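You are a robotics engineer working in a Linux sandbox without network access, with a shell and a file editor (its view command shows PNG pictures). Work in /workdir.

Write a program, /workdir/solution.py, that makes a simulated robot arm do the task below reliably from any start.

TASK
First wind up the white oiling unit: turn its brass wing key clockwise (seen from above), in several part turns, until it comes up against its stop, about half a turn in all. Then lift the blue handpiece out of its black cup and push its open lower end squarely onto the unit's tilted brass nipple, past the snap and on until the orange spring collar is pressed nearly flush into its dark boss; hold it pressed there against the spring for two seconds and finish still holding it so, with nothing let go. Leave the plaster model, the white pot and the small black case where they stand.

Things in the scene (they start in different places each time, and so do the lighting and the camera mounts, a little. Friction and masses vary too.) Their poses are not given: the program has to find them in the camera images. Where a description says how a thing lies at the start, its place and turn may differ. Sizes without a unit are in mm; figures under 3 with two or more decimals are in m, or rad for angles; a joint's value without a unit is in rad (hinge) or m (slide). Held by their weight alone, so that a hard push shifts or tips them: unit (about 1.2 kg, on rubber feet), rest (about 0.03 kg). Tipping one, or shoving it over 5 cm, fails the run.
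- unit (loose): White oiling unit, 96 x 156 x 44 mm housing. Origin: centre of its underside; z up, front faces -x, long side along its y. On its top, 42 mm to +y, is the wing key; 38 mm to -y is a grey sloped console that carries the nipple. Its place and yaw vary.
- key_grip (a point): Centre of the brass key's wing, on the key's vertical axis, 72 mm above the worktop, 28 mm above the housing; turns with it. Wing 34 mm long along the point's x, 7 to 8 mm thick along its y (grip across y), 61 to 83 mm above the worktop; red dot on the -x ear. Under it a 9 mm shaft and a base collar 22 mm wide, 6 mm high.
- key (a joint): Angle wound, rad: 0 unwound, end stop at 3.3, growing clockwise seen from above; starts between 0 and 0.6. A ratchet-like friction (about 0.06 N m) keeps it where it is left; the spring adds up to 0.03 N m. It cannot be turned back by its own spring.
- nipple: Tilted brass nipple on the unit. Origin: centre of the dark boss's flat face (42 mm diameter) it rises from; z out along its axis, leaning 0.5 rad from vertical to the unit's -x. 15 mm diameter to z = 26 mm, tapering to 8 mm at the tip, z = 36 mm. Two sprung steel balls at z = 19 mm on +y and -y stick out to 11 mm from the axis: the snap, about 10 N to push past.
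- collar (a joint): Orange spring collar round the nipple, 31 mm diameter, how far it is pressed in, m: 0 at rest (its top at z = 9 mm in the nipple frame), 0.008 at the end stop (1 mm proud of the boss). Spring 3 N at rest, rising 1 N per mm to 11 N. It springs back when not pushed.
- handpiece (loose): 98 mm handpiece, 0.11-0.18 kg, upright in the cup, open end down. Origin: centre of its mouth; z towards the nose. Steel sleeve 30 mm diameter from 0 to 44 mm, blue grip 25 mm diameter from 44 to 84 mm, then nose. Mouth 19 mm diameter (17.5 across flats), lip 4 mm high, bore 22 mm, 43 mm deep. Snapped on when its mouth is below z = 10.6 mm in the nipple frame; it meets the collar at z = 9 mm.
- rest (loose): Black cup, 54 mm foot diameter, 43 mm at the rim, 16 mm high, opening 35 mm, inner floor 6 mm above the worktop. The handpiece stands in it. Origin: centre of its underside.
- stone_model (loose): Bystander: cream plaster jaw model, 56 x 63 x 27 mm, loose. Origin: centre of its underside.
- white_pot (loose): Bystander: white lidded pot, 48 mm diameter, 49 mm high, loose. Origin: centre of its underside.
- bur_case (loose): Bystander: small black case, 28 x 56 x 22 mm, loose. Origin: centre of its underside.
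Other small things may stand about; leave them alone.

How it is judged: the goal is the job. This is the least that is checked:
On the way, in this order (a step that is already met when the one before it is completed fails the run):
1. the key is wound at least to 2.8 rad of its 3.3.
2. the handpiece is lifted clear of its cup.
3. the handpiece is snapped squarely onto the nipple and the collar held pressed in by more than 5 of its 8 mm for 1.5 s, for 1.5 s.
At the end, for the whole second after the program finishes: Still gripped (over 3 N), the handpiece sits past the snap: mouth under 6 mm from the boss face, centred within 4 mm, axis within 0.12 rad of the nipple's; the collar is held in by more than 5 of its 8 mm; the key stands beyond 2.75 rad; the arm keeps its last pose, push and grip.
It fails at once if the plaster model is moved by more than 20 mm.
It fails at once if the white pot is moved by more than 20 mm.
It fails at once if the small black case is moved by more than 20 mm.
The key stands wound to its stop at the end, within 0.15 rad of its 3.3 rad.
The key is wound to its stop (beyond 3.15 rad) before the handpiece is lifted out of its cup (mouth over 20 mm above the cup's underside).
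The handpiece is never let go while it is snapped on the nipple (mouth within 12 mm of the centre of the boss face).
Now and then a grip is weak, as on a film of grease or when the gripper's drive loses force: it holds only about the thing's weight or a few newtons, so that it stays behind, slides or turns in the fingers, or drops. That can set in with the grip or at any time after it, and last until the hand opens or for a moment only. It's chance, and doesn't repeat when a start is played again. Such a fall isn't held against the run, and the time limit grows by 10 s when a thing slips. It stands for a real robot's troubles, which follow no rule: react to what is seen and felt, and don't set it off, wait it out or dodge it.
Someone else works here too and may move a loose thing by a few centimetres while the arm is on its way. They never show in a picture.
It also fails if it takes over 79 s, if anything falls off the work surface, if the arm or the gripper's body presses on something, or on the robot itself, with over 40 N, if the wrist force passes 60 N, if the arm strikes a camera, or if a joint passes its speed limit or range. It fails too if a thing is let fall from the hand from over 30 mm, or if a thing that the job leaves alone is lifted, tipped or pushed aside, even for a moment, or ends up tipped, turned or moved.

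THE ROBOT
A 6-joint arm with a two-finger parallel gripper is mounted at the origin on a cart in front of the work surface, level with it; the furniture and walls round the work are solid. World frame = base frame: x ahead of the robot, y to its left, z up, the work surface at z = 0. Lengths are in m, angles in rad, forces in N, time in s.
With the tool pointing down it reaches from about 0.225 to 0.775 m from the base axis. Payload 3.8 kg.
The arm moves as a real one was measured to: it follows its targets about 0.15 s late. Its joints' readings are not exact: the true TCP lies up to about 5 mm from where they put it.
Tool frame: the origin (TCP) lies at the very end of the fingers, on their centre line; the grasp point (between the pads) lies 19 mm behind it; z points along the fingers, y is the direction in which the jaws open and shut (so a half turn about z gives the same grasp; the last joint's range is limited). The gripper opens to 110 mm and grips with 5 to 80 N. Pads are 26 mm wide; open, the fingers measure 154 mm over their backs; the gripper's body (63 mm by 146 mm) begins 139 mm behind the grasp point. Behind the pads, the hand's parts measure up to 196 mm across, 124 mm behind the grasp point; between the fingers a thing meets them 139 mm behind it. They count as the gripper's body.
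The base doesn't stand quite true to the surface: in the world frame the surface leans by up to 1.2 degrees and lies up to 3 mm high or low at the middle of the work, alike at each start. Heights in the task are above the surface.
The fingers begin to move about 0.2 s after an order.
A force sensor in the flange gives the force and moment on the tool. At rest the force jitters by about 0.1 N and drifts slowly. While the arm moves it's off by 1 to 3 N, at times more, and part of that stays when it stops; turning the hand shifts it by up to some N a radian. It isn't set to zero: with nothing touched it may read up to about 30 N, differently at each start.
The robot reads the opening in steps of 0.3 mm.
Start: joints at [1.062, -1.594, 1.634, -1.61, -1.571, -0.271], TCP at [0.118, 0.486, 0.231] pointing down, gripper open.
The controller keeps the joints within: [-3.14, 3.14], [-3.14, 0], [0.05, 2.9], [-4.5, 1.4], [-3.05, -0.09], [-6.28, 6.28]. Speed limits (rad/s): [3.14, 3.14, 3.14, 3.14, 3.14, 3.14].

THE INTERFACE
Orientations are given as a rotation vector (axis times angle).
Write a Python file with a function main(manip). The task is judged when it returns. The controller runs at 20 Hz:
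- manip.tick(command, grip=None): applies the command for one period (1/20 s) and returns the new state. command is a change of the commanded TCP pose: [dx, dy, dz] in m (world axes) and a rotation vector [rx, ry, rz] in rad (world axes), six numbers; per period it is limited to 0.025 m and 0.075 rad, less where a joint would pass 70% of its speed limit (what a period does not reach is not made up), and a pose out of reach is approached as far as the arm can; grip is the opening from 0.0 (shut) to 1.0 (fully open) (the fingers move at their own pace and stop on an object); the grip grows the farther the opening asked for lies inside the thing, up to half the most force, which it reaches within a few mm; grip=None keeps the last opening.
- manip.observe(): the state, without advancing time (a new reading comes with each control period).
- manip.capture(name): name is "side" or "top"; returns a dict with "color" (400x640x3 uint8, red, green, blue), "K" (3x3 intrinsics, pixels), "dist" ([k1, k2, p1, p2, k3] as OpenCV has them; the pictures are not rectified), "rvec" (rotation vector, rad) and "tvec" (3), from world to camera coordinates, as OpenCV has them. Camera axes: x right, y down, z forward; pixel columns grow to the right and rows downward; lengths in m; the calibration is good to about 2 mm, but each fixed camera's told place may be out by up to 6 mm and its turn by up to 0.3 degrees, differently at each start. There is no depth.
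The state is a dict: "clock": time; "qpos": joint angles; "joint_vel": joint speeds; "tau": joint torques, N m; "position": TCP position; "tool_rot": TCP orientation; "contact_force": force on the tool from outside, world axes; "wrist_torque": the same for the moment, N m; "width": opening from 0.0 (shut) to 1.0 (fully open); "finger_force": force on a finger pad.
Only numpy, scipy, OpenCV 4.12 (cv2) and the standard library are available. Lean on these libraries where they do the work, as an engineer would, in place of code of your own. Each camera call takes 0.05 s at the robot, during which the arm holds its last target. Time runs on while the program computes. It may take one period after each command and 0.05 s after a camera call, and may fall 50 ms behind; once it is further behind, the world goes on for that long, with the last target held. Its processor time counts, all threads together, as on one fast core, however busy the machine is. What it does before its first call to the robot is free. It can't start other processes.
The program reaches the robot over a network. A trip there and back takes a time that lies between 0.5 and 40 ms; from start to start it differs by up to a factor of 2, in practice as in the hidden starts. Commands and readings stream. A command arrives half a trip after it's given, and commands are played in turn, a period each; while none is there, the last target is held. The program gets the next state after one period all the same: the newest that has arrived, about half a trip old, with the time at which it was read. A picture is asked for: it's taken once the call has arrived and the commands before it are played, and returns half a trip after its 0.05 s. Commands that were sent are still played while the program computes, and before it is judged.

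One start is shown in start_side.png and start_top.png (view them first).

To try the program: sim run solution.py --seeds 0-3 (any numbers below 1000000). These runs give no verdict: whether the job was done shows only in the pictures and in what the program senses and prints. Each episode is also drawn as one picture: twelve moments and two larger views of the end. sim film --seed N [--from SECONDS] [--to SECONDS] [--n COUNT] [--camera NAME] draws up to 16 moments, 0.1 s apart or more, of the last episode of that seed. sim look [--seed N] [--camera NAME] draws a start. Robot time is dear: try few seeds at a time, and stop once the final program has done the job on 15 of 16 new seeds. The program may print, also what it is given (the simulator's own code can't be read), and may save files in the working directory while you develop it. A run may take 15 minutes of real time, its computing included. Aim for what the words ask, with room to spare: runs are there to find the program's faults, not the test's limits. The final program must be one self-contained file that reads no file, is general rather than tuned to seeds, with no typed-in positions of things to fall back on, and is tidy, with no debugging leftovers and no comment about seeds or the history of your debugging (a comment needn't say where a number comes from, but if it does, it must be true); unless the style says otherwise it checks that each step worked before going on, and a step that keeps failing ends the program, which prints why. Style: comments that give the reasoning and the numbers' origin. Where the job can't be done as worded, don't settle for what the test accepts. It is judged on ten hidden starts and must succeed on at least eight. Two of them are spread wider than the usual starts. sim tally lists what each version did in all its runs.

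View /workdir/start_side.png

View /workdir/start_top.png

```bash
cd /workdir; ls -la; sim --help; sim run --help; sim look --help; sim film --help; nproc; python3 -c "import scipy,numpy;print(scipy.__version__,numpy.__version__)"; python3 -c "import matplotlib"
```

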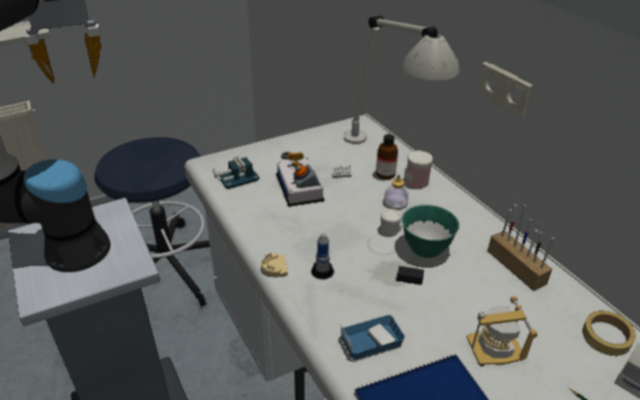

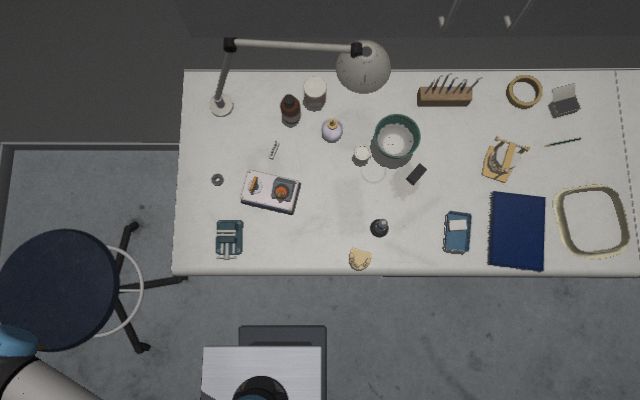

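```text
total 660
drwxr-xr-x  3 agent agent   4096 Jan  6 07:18 .
drwxr-xr-x 23 root  root    4096 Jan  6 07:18 ..
drwxr-xr-x  2 agent agent   4096 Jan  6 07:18 pics
-rw-r--r--  1 agent agent 285332 Jan  1  1970 start_side.png
-rw-r--r--  1 agent agent 372763 Jan  1  1970 start_top.png
usage: sim [-h] {run,look,film,tally} ...

positional arguments:
  {run,look,film,tally}

options:
  -h, --help            show this help message and exit
usage: sim run [-h] [--seeds SEEDS] [--film] program

positional arguments:
  program

options:
  -h, --help     show this help message and exit
  --seeds SEEDS
  --film
usage: sim look [-h] [--seed SEED] [--camera CAMERA]

options:
  -h, --help       show this help message and exit
  --seed SEED
  --camera CAMERA
usage: sim film [-h] [--seed SEED] [--from START] [--to STOP] [--n N]
                [--camera CAMERA]

options:
  -h, --help       show this help message and exit
  --seed SEED
  --from START
  --to STOP
  --n N
  --camera CAMERA
4
1.16.1 2.3.5
Traceback (most recent call last):
  File "<string>", line 1, in <module>
    import matplotlib
ModuleNotFoundError: No module named 'matplotlib'
```

```bash
cd /workdir; mkdir -p d; cat > grab.py <<'E'
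import numpy as np, pickle, time, os
def main(m):
    s=m.observe(); print(s)
    out={'s':s}
    for n in ('side','top'):
        out[n]=[m.capture(n) for _ in range(4)]
        c=out[n][0]; print(n,{k:v for k,v in c.items() if k!='color'})
    i=0
    while os.path.exists(f'd/g{i}.pkl'): i+=1
    pickle.dump(out,open(f'd/g{i}.pkl','wb')); print(i, m.observe()['clock'])
E
sim run grab.py --seeds 0-3; ls d pics; sim look --seed 5; sim tally
```

```text
seed 0: ran (1.83 s)
  peaks (forces smoothed over 0.04 s; joint_speed as a share of its limit): {'wrist_N': 0.02, 'joint_speed': 0.0}
  printed:
    {'clock': 0.0, 'qpos': array([ 1.061676, -1.594308,  1.633848, -1.610292, -1.5708  , -0.271356]), 'joint_vel': array([ 6.83989303e-04, -4.90933355e-04, -2.06850570e-03, -4.94655620e-04,
           -1.57551916e-03,  7.27502946e-05]), 'tau': array([ 4.55902121e-01, -2.41472303e+01, -2.44982103e+01, -2.76985471e+00,
            1.80784456e-02,  3.29324945e-03]), 'position': array([0.11777454, 0.48590856, 0.23108246]), 'tool_rot': array([ 1.94226960e+00, -2.46919927e+00,  3.21286470e-05]), 'contact_force': array([ 3.20580723,  5.90121014, -9.86791865]), 'wrist_torque': array([ 0.25041537, -0.02733012,  0.06597098]), 'finger_force': 0.0, 'width': 1.0}
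    side {'K': array([[560.10387629,   0.        , 311.21809304],
           [  0.        , 560.10387629, 194.98247083],
           [  0.        ,   0.        ,   1.        ]]), 'dist': array([-0.11035056,  0.        ,  0.        ,  0.        ,  0.        ]), 'rvec': array([ 2.12227918, -0.569729  ,  0.28337894]), 'tvec': array([-0.53825693,  0.13106985,  1.26065307])}
    top {'K': array([[482.71083448,   0.        , 319.23775156],
           [  0.        , 482.71083448, 198.50931953],
           [  0.        ,   0.        ,   1.        ]]), 'dist': array([0.03094279, 0.        , 0.        , 0.        , 0.        ]), 'rvec': array([ 2.09878105, -2.10936508,  0.22713553]), 'tvec': array([-0.13758344,  0.54772117,  1.26906879])}
    0 0.525
seed 1: ran (1.86 s)
  peaks (forces smoothed over 0.04 s; joint_speed as a share of its limit): {'wrist_N': 0.02, 'joint_speed': 0.0}
  printed:
    {'clock': 0.0, 'qpos': array([ 1.0617  , -1.594284,  1.6338  , -1.610316, -1.570788, -0.271284]), 'joint_vel': array([-0.00049526,  0.00034035, -0.00181699,  0.0001441 ,  0.00170596,
            0.00156069]), 'tau': array([ 4.57677797e-01, -2.41579678e+01, -2.44941576e+01, -2.76863868e+00,
            2.71268945e-02,  7.64316965e-03]), 'position': array([0.11777244, 0.48593692, 0.2310969 ]), 'tool_rot': array([-1.94223465e+00,  2.46927678e+00,  1.42928650e-05]), 'contact_force': array([ 0.80685934, -5.81142279, -2.54958467]), 'wrist_torque': array([ 0.01712055, -0.0191127 ,  0.06335173]), 'finger_force': 0.0, 'width': 1.0}
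    side {'K': array([[560.10387629,   0.        , 311.21809304],
           [  0.        , 560.10387629, 194.98247083],
           [  0.        ,   0.        ,   1.        ]]), 'dist': array([-0.11035056,  0.        ,  0.        ,  0.        ,  0.        ]), 'rvec': array([ 2.1607818 , -0.55649389,  0.28027734]), 'tvec': array([-0.54667169,  0.10541276,  1.2708869 ])}
    top {'K': array([[482.71083448,   0.        , 319.23775156],
           [  0.        , 482.71083448, 198.50931953],
           [  0.        ,   0.        ,   1.        ]]), 'dist': array([0.03094279, 0.        , 0.        , 0.        , 0.        ]), 'rvec': array([ 2.09863869, -2.13941737,  0.20621232]), 'tvec': array([-0.14736274,  0.51761174,  1.27696325])}
    2 0.55
seed 2: ran (1.95 s)
  peaks (forces smoothed over 0.04 s; joint_speed as a share of its limit): {'wrist_N': 0.02, 'joint_speed': 0.0}
  printed:
    {'clock': 0.0, 'qpos': array([ 1.061736, -1.594284,  1.633824, -1.610292, -1.570824, -0.27126 ]), 'joint_vel': array([-0.00070791, -0.00072434,  0.00072363,  0.00083034,  0.00087967,
           -0.00118116]), 'tau': array([ 4.55931537e-01, -2.41651857e+01, -2.44985303e+01, -2.77001795e+00,
            1.88214446e-02, -5.88045560e-03]), 'position': array([0.11775751, 0.48592054, 0.2310827 ]), 'tool_rot': array([ 1.94223087e+00, -2.46924149e+00,  6.69259426e-05]), 'contact_force': array([-0.24201755, -2.06189543, -8.51778139]), 'wrist_torque': array([-0.02624066, -0.12402483,  0.03208052]), 'finger_force': 0.0, 'width': 1.0}
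    side {'K': array([[560.10387629,   0.        , 311.21809304],
           [  0.        , 560.10387629, 194.98247083],
           [  0.        ,   0.        ,   1.        ]]), 'dist': array([-0.11035056,  0.        ,  0.        ,  0.        ,  0.        ]), 'rvec': array([ 2.12006002, -0.54590594,  0.28007177]), 'tvec': array([-0.54446122,  0.15459254,  1.26797993])}
    top {'K': array([[482.71083448,   0.        , 319.23775156],
           [  0.        , 482.71083448, 198.50931953],
           [  0.        ,   0.        ,   1.        ]]), 'dist': array([0.03094279, 0.        , 0.        , 0.        , 0.        ]), 'rvec': array([ 2.07159036, -2.13528047,  0.21385816]), 'tvec': array([-0.13617046,  0.53620836,  1.29914478])}
    1 0.6333
seed 3: ran (1.87 s)
  peaks (forces smoothed over 0.04 s; joint_speed as a share of its limit): {'wrist_N': 0.02, 'joint_speed': 0.0}
  printed:
    {'clock': 0.0, 'qpos': array([ 1.061712, -1.594296,  1.6338  , -1.610292, -1.570752, -0.271296]), 'joint_vel': array([-0.00098875,  0.00089178, -0.00017416,  0.0011698 , -0.0004905 ,
           -0.00078069]), 'tau': array([ 4.49078151e-01, -2.41773124e+01, -2.45003751e+01, -2.76083141e+00,
            2.26854448e-02, -1.15635912e-03]), 'position': array([0.11775149, 0.48593645, 0.23110028]), 'tool_rot': array([ 1.94224909e+00, -2.46923417e+00, -5.92250159e-05]), 'contact_force': array([2.84183998, 0.11690344, 0.51604927]), 'wrist_torque': array([-0.00958406, -0.03317968,  0.02657698]), 'finger_force': 0.0, 'width': 1.0}
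    side {'K': array([[560.10387629,   0.        , 311.21809304],
           [  0.        , 560.10387629, 194.98247083],
           [  0.        ,   0.        ,   1.        ]]), 'dist': array([-0.11035056,  0.        ,  0.        ,  0.        ,  0.        ]), 'rvec': array([ 2.14641685, -0.5148575 ,  0.31444056]), 'tvec': array([-0.54785726,  0.1039506 ,  1.27117775])}
    top {'K': array([[482.71083448,   0.        , 319.23775156],
           [  0.        , 482.71083448, 198.50931953],
           [  0.        ,   0.        ,   1.        ]]), 'dist': array([0.03094279, 0.        , 0.        , 0.        , 0.        ]), 'rvec': array([ 2.09726622, -2.12523043,  0.20338154]), 'tvec': array([-0.14564342,  0.53165184,  1.29785712])}
    3 0.5583
4 run
d:
g0.pkl
g1.pkl
g2.pkl
g3.pkl

pics:
picture: /workdir/pics/look_1.png
version 1, grab.py: 4 runs, on seeds 0-3; peak wrist force 0 N, highest fall 0 mm, largest shift of a thing to be left alone 0 mm
The program as it stands hasn't run.
```

```bash
cd /workdir; cat > v.py <<'E'
import pickle,cv2,numpy as np
rows=[]
for i in range(4):
    g=pickle.load(open(f'd/g{i}.pkl','rb'))
    for n in('top','side'):
        c=g[n][0]; R=cv2.Rodrigues(c['rvec'])[0]; print(n,-R.T@c['tvec'], np.std(g[n][0]['color'].astype(float)-g[n][1]['color'])/1.414)
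    rows.append(np.hstack([g['top'][0]['color'],g['side'][0]['color']]))
cv2.imwrite('a.png',np.vstack(rows)[...,::-1])
E
python3 v.py
```

View /workdir/a.png

View /workdir/pics/look_1.png

```text
top [ 0.25846596 -0.14465999  1.35710431] 1.6830598223819089
side [-8.85866982e-04 -1.10107625e+00  8.26907671e-01] 0.6195433224085424
top [ 0.24414975 -0.16300291  1.38118062] 1.698613673702757
side [ 0.02149795 -1.10123463  0.8455354 ] 0.6041669967658174
top [ 0.25831005 -0.15532679  1.3525614 ] 1.6992981782166066
side [ 0.01634538 -1.09620774  0.85039797] 0.6117748345840168
top [ 0.25947478 -0.16340283  1.37632523] 1.6914817240924414
side [-0.00149707 -1.10367299  0.84187283] 0.6276495325570308
```

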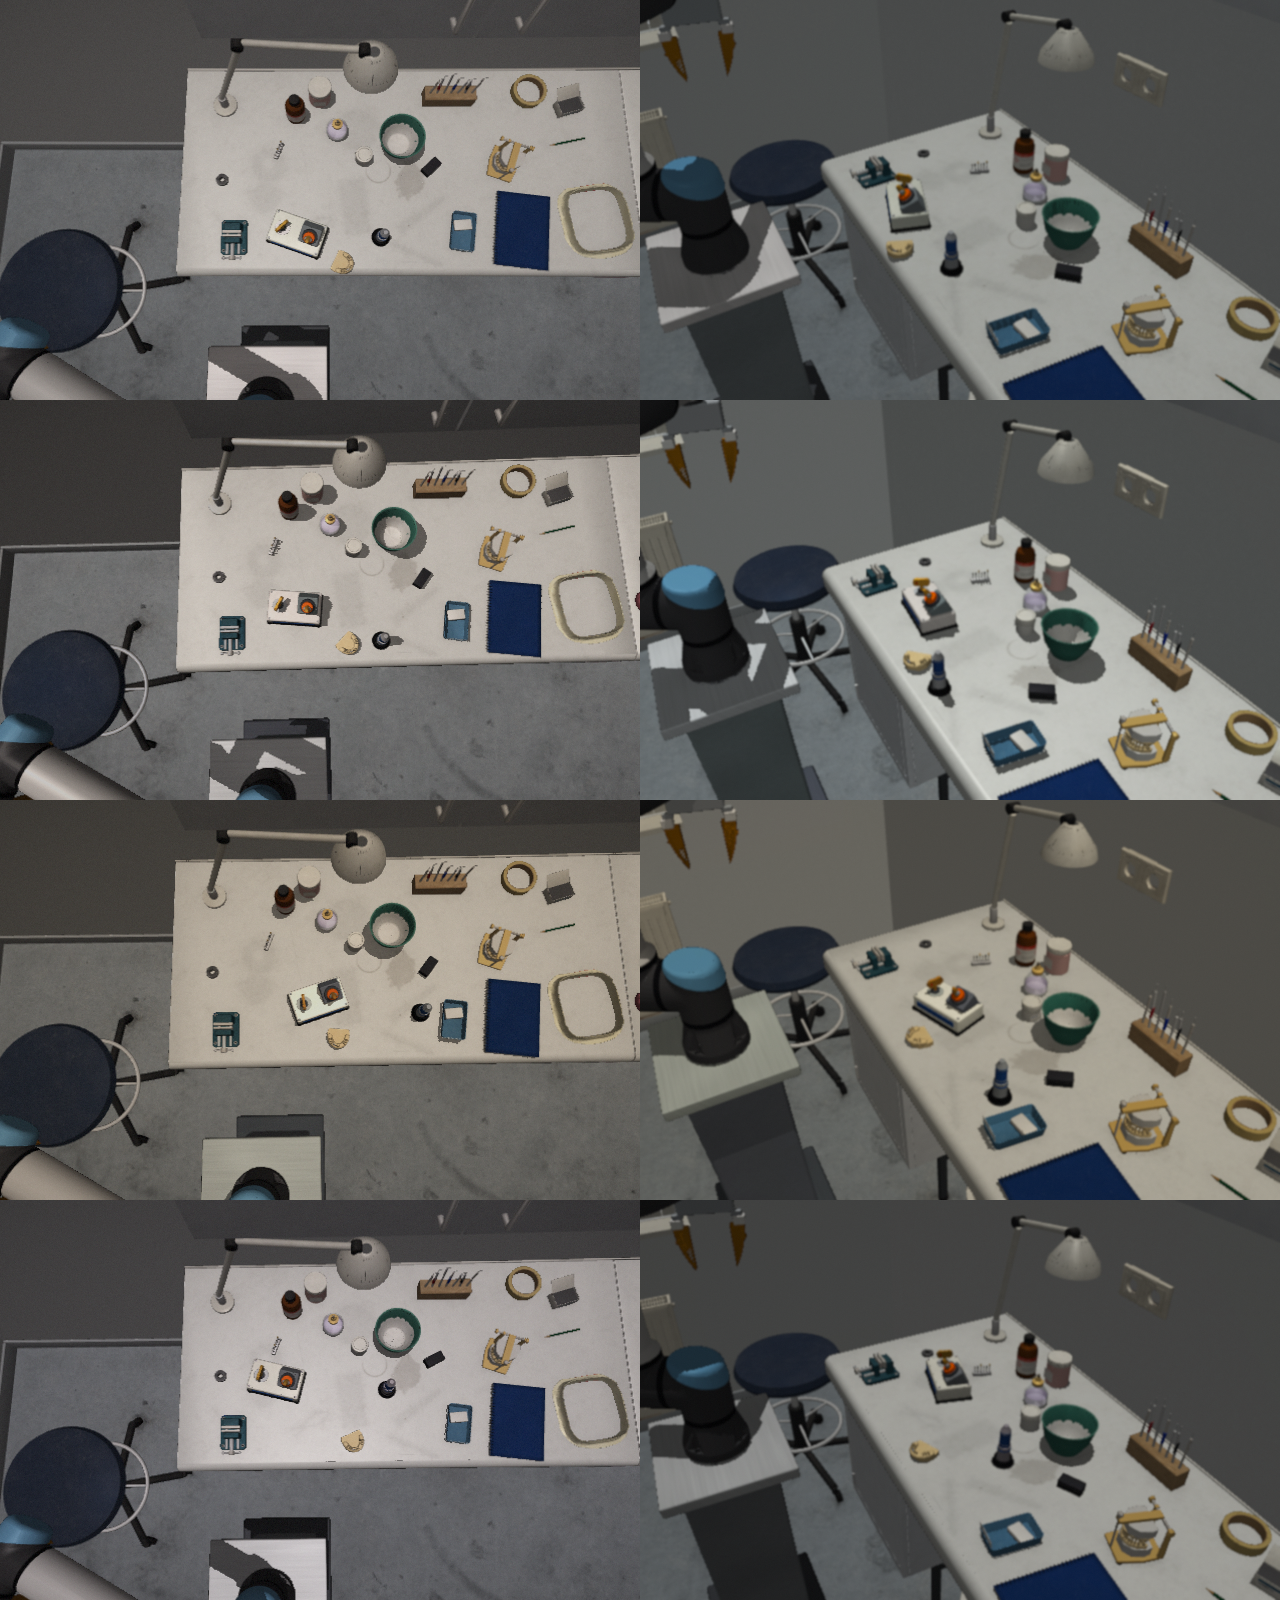

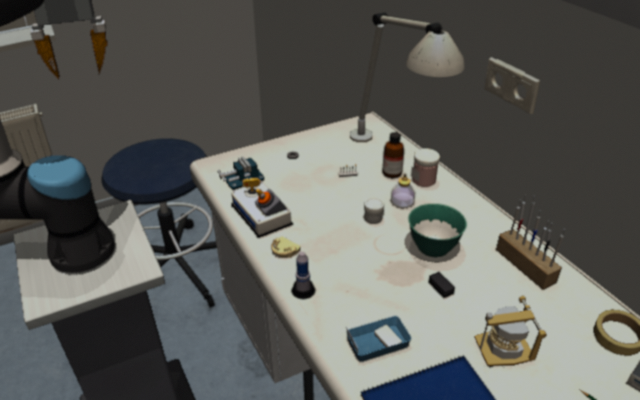

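```bash
cd /workdir; cat > v.py <<'E'
import pickle,cv2,numpy as np
U={'top':[(297,234),(295,208),(318,201),(277,180)],'side':[(267,203),(288,207),(308,203),(308,175)]}
H={'top':[(381,238),(381,240),(421,212),(387,188)],'side':[(311,255),(298,275),(360,282),(364,247)]}
rows=[]
for i in range(4):
    g=pickle.load(open(f'd/g{i}.pkl','rb'));r=[]
    for P,w in((U,40),(H,22)):
      for n in('top','side'):
        im=np.mean([c['color'] for c in g[n]],0).astype(np.uint8);x,y=P[n][i]
        r.append(cv2.resize(im[y-32:y+32,x-w:x+w],None,fx=7,fy=7,interpolation=cv2.INTER_NEAREST))
    rows.append(np.hstack(r))
cv2.imwrite('a.png',np.vstack(rows)[...,::-1])
E
python3 v.py
```

View /workdir/a.png

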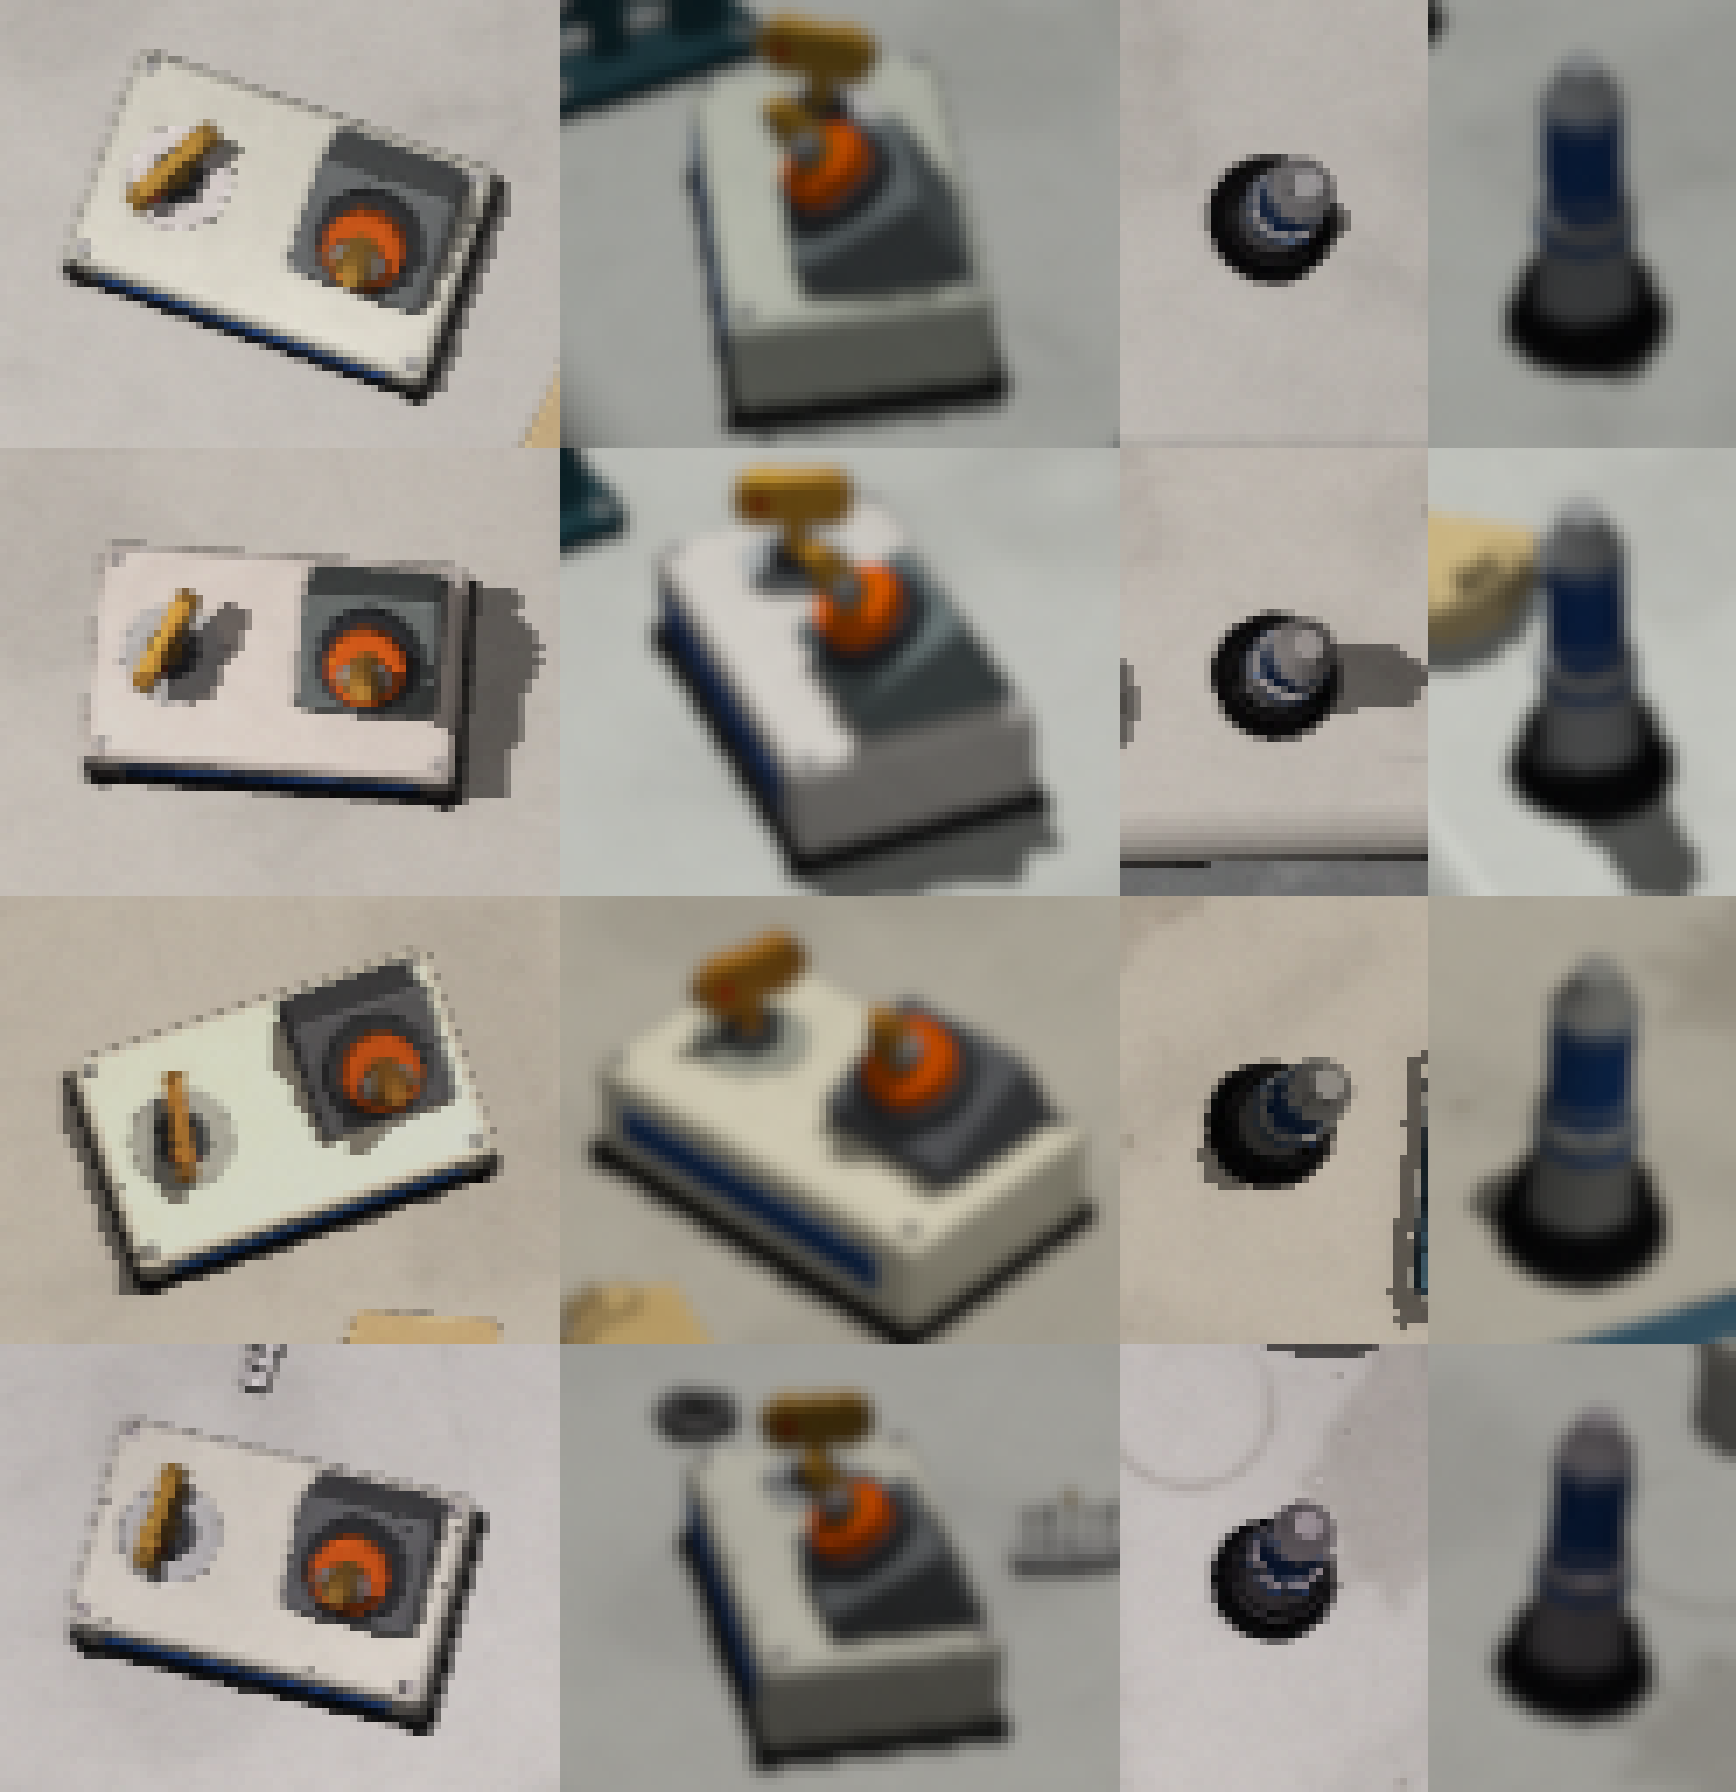

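```bash
cd /workdir; cat > v2.py <<'E'
import pickle,cv2,numpy as np
rows=[]
for i in (0,2,1,3):
    g=pickle.load(open(f'd/g{i}.pkl','rb'));c=g['top'][0]
    xs=np.arange(.85,.2,-.001);ys=np.arange(.3,-.55,-.001)
    Y,X=np.meshgrid(ys,xs);P=np.dstack([X,Y,0*X]).reshape(-1,3)
    uv=cv2.projectPoints(P,c['rvec'],c['tvec'],c['K'],c['dist'])[0].reshape(*X.shape,2).astype('f4')
    im=cv2.remap(c['color'],uv,None,1)
    for x in np.arange(.3,.85,.1): r=int((.85-x)*1000);cv2.line(im,(0,r),(850,r),(255,0,0));cv2.putText(im,'%.1f'%x,(0,r),0,.5,(255,0,0))
    for y in np.arange(-.5,.3,.1): r=int((.3-y)*1000);cv2.line(im,(r,0),(r,850),(255,0,0));cv2.putText(im,'%.1f'%y,(r,640),0,.5,(255,0,0))
    rows.append(im)
cv2.imwrite('a.png',np.vstack([np.hstack(rows[:2]),np.hstack(rows[2:])])[...,::-1])
E
python3 v2.py
```

View /workdir/a.png

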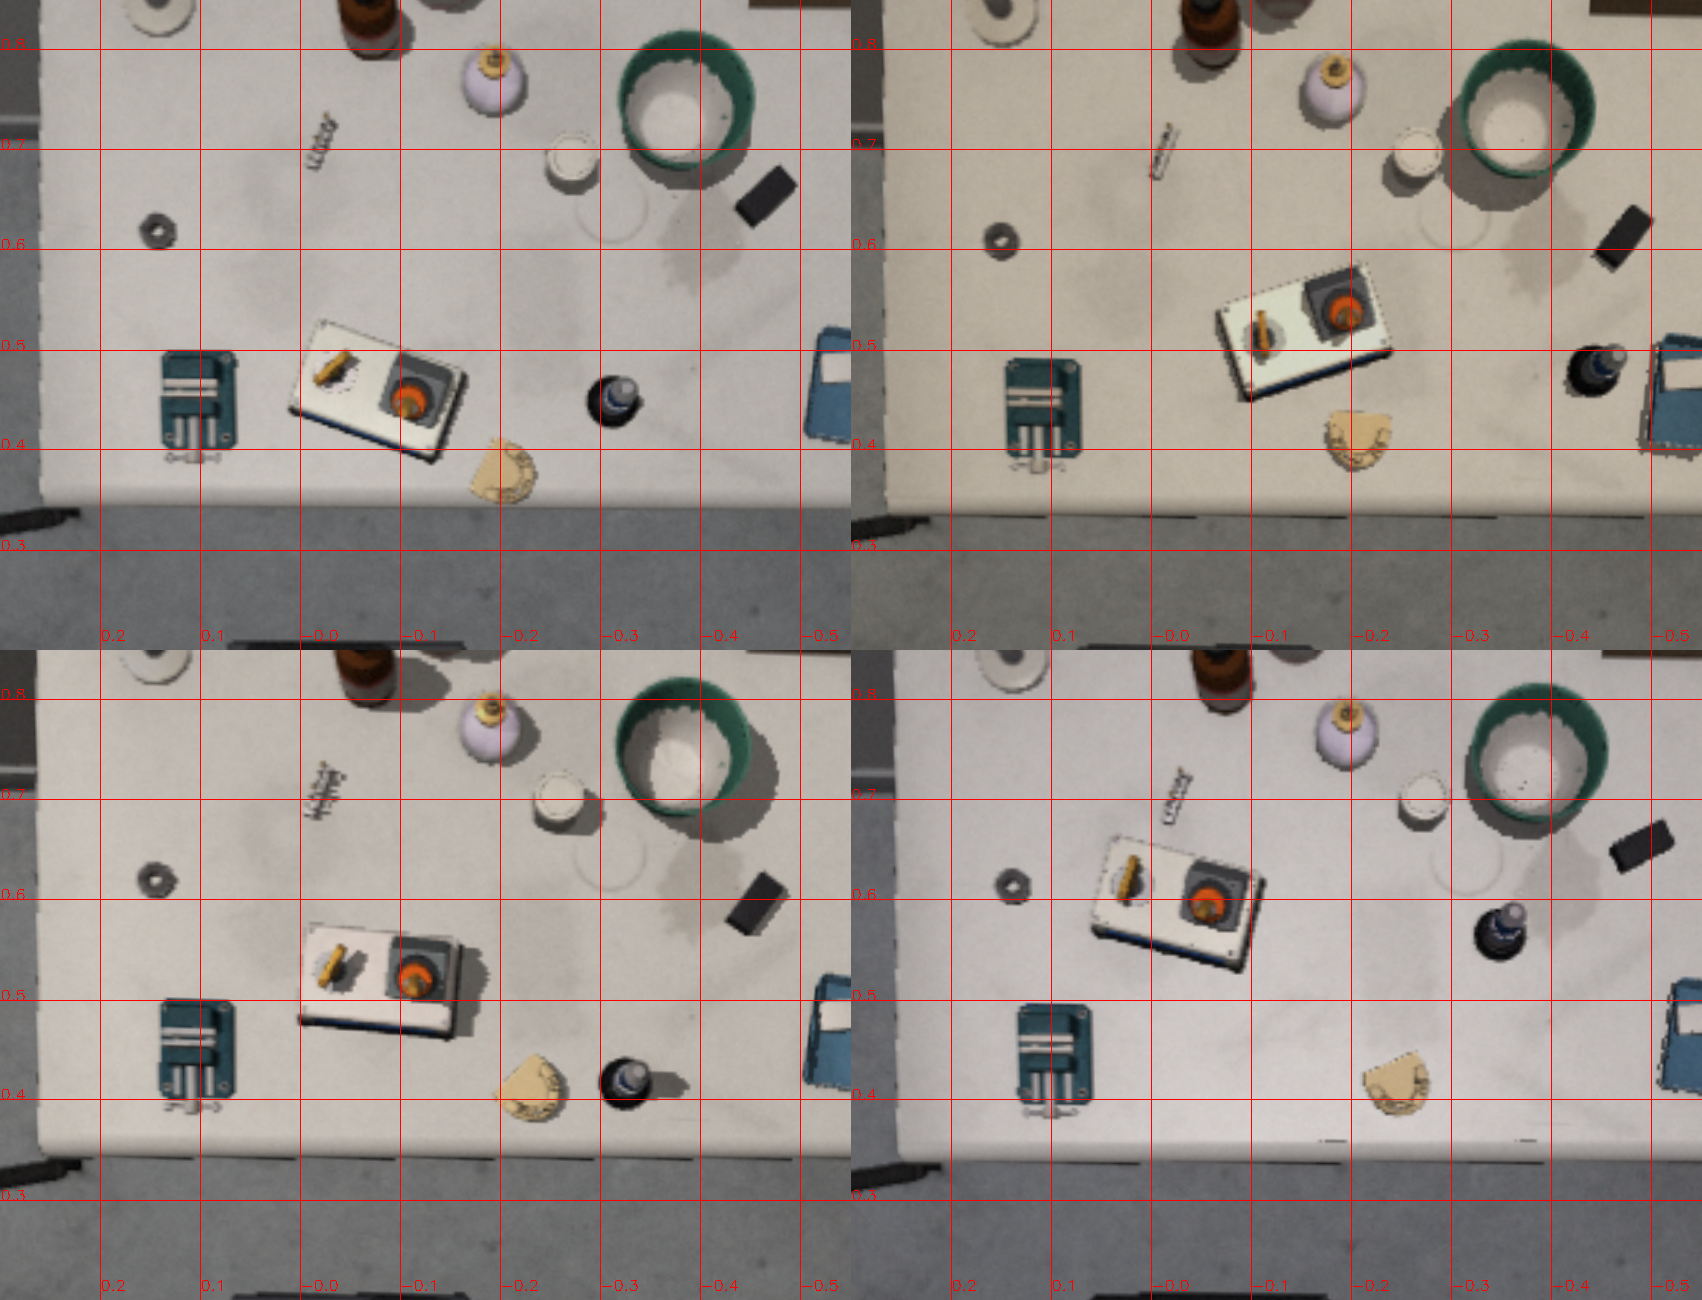

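```bash
cd /workdir; cat > exp1.py <<'E'
import numpy as np, pickle, time, os
from scipy.spatial.transform import Rotation as Rot
def down(yaw): return Rot.from_euler('z',yaw)*Rot.from_euler('x',np.pi)
def main(m):
    s=m.observe(); L=[];caps=[]
    st=dict(p=s['position'].copy(),R=Rot.from_rotvec(s['tool_rot']),s=s,tag='',g=1.)
    def step(p,R,g=None):
        if g is not None: st['g']=g
        st['s']=m.tick(np.r_[p-st['p'],(R*st['R'].inv()).as_rotvec()],g);st['p']=np.array(p);st['R']=R
        L.append(dict(st['s'],cp=st['p'],cR=R.as_rotvec(),tag=st['tag'],g=st['g']))
    def hold(n,g=None):
        for _ in range(n): step(st['p'],st['R'],g)
    def move(p,R,v=.3,g=None):
        p0,R0=st['p'],st['R'];p=np.array(p);r=(R*R0.inv()).as_rotvec()
        n=int(max(np.linalg.norm(p-p0)/v,np.linalg.norm(r)/1.3)*1.5*20)+4
        for i in range(1,n+1):
            u=i/n;u=u*u*(3-2*u);step(p0+u*(p-p0),Rot.from_rotvec(u*r)*R0,g)
    def cap():
        caps.append(dict(s=st['s'],top=m.capture('top'),side=m.capture('side')))
    cap()
    R=down(0);print(st['R'].as_matrix())
    if (R*st['R'].inv()).magnitude()>1.9: R=down(np.pi)
    st['tag']='go';move([.4,.2,.2],R,g=0.)
    for k,(x,y) in enumerate([(.4,.2),(.7,.12),(.62,-.27),(.38,-.42)]):
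        st['tag']='go';move([x,y,.16],R);move([x,y,.014],R);hold(8);f0=st['s']['contact_force']
        st['tag']='touch%d'%k
        while (st['s']['contact_force']-f0)[2]<3 and st['p'][2]<.1 and st['p'][2]>-.02: step(st['p']-[0,0,.0004],R)
        hold(8);print(k,st['s']['position'],st['p'],st['s']['contact_force']-f0)
        st['tag']='go';move([x,y,.16],R)
    move([.5,-.15,.18],R);hold(6);cap()
    st['tag']='open';hold(30,1.);cap();st['tag']='close';hold(30,.25);cap()
    for k in range(2):
        st['tag']='rot';move(st['p'],Rot.from_euler('z',-.8)*st['R']);hold(10);cap()
    st['tag']='back';move(st['p'],R);hold(10)
    st['tag']='tilt';move(st['p'],Rot.from_euler('y',-.5)*R);hold(10);cap()
    st['tag']='slow'
    for _ in range(30): step(st['p']+[.0005,0,-.0005],st['R'])
    hold(10)
    pickle.dump((L,caps),open('d/e1_%d.pkl'%(abs(s['contact_force'][0])*1e4),'wb'))
E
sim run exp1.py --seeds 0-2; ls d
```

```text
seed 0: ran (41.74 s)
  peaks (forces smoothed over 0.04 s; joint_speed as a share of its limit): {'wrist_N': 22.59, 'joint_speed': 0.58}
  printed:
    [[-2.35530439e-01 -9.71866972e-01 -1.83979476e-05]
     [-9.71866971e-01  2.35530440e-01 -4.04953418e-05]
     [ 4.36893619e-05  8.34247194e-06 -9.99999999e-01]]
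    0 [ 4.00342370e-01  2.00078209e-01 -5.98323189e-05] [ 0.4     0.2    -0.0008] [-7.42291681 -2.09108292 20.85110648]
    1 [0.70034048 0.12000234 0.00600681] [0.7    0.12   0.0048] [-5.97394443 -0.04655208 13.00351103]
    2 [ 0.62022551 -0.27012371  0.00256988] [ 0.62   -0.27    0.0016] [-3.9885013   2.79552501 11.94489763]
    3 [ 0.38017956 -0.42025415 -0.00267427] [ 0.38   -0.42   -0.0036] [-3.60853996  5.43271934 16.43339125]
seed 1: ran (41.68 s)
  peaks (forces smoothed over 0.04 s; joint_speed as a share of its limit): {'wrist_N': 22.76, 'joint_speed': 0.58}
  printed:
    [[-2.35577089e-01 -9.71855666e-01 -5.48055748e-06]
     [-9.71855666e-01  2.35577089e-01  7.26577172e-06]
     [-5.77018764e-06  7.03796019e-06 -1.00000000e+00]]
    0 [ 4.00401408e-01  2.00081472e-01 -5.31372892e-06] [ 0.4     0.2    -0.0008] [-8.27098084 -1.46078434 21.15016078]
    1 [0.70027344 0.1200035  0.00614992] [0.7    0.12   0.0052] [-4.40591026 -0.192896   10.30284243]
    2 [ 0.62026309 -0.27019796  0.00260214] [ 0.62   -0.27    0.0016] [-4.37758078  3.00092276 12.5106329 ]
    3 [ 0.38016766 -0.42024468 -0.00248442] [ 0.38   -0.42   -0.0032] [-2.47127039  4.33290372 13.0673076 ]
seed 2: ran (41.97 s)
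  peaks (forces smoothed over 0.04 s; joint_speed as a share of its limit): {'wrist_N': 22.56, 'joint_speed': 0.58}; upsets: ['unit was moved 19 mm at 27.4 s']
  printed:
    [[-2.35565426e-01 -9.71858493e-01  2.56135058e-06]
     [-9.71858491e-01  2.35565426e-01 -5.21930120e-05]
     [ 5.01208564e-05 -1.47841394e-05 -9.99999999e-01]]
    0 [ 4.00386942e-01  2.00091612e-01 -2.57796691e-05] [ 0.4     0.2    -0.0008] [-8.03749914 -1.15192254 21.30632627]
    1 [0.70036425 0.12001042 0.0060092 ] [0.7    0.12   0.0048] [-5.24107983 -0.48023637 13.59092647]
    2 [ 0.62028281 -0.27015434  0.00260611] [ 0.62   -0.27    0.0016] [-4.7821484   2.74190207 12.48294485]
    3 [ 0.38022532 -0.42031415 -0.00263883] [ 0.38   -0.42   -0.0036] [-3.57860761  5.26843556 16.53338029]
seed 0 drawn, picture: /workdir/pics/film_7_0.png
seed 1 drawn, picture: /workdir/pics/film_7_1.png
seed 2 drawn, picture: /workdir/pics/film_7_2.png
3 run
e1_2420.pkl
e1_32058.pkl
e1_8068.pkl
g0.pkl
g1.pkl
g2.pkl
g3.pkl
```

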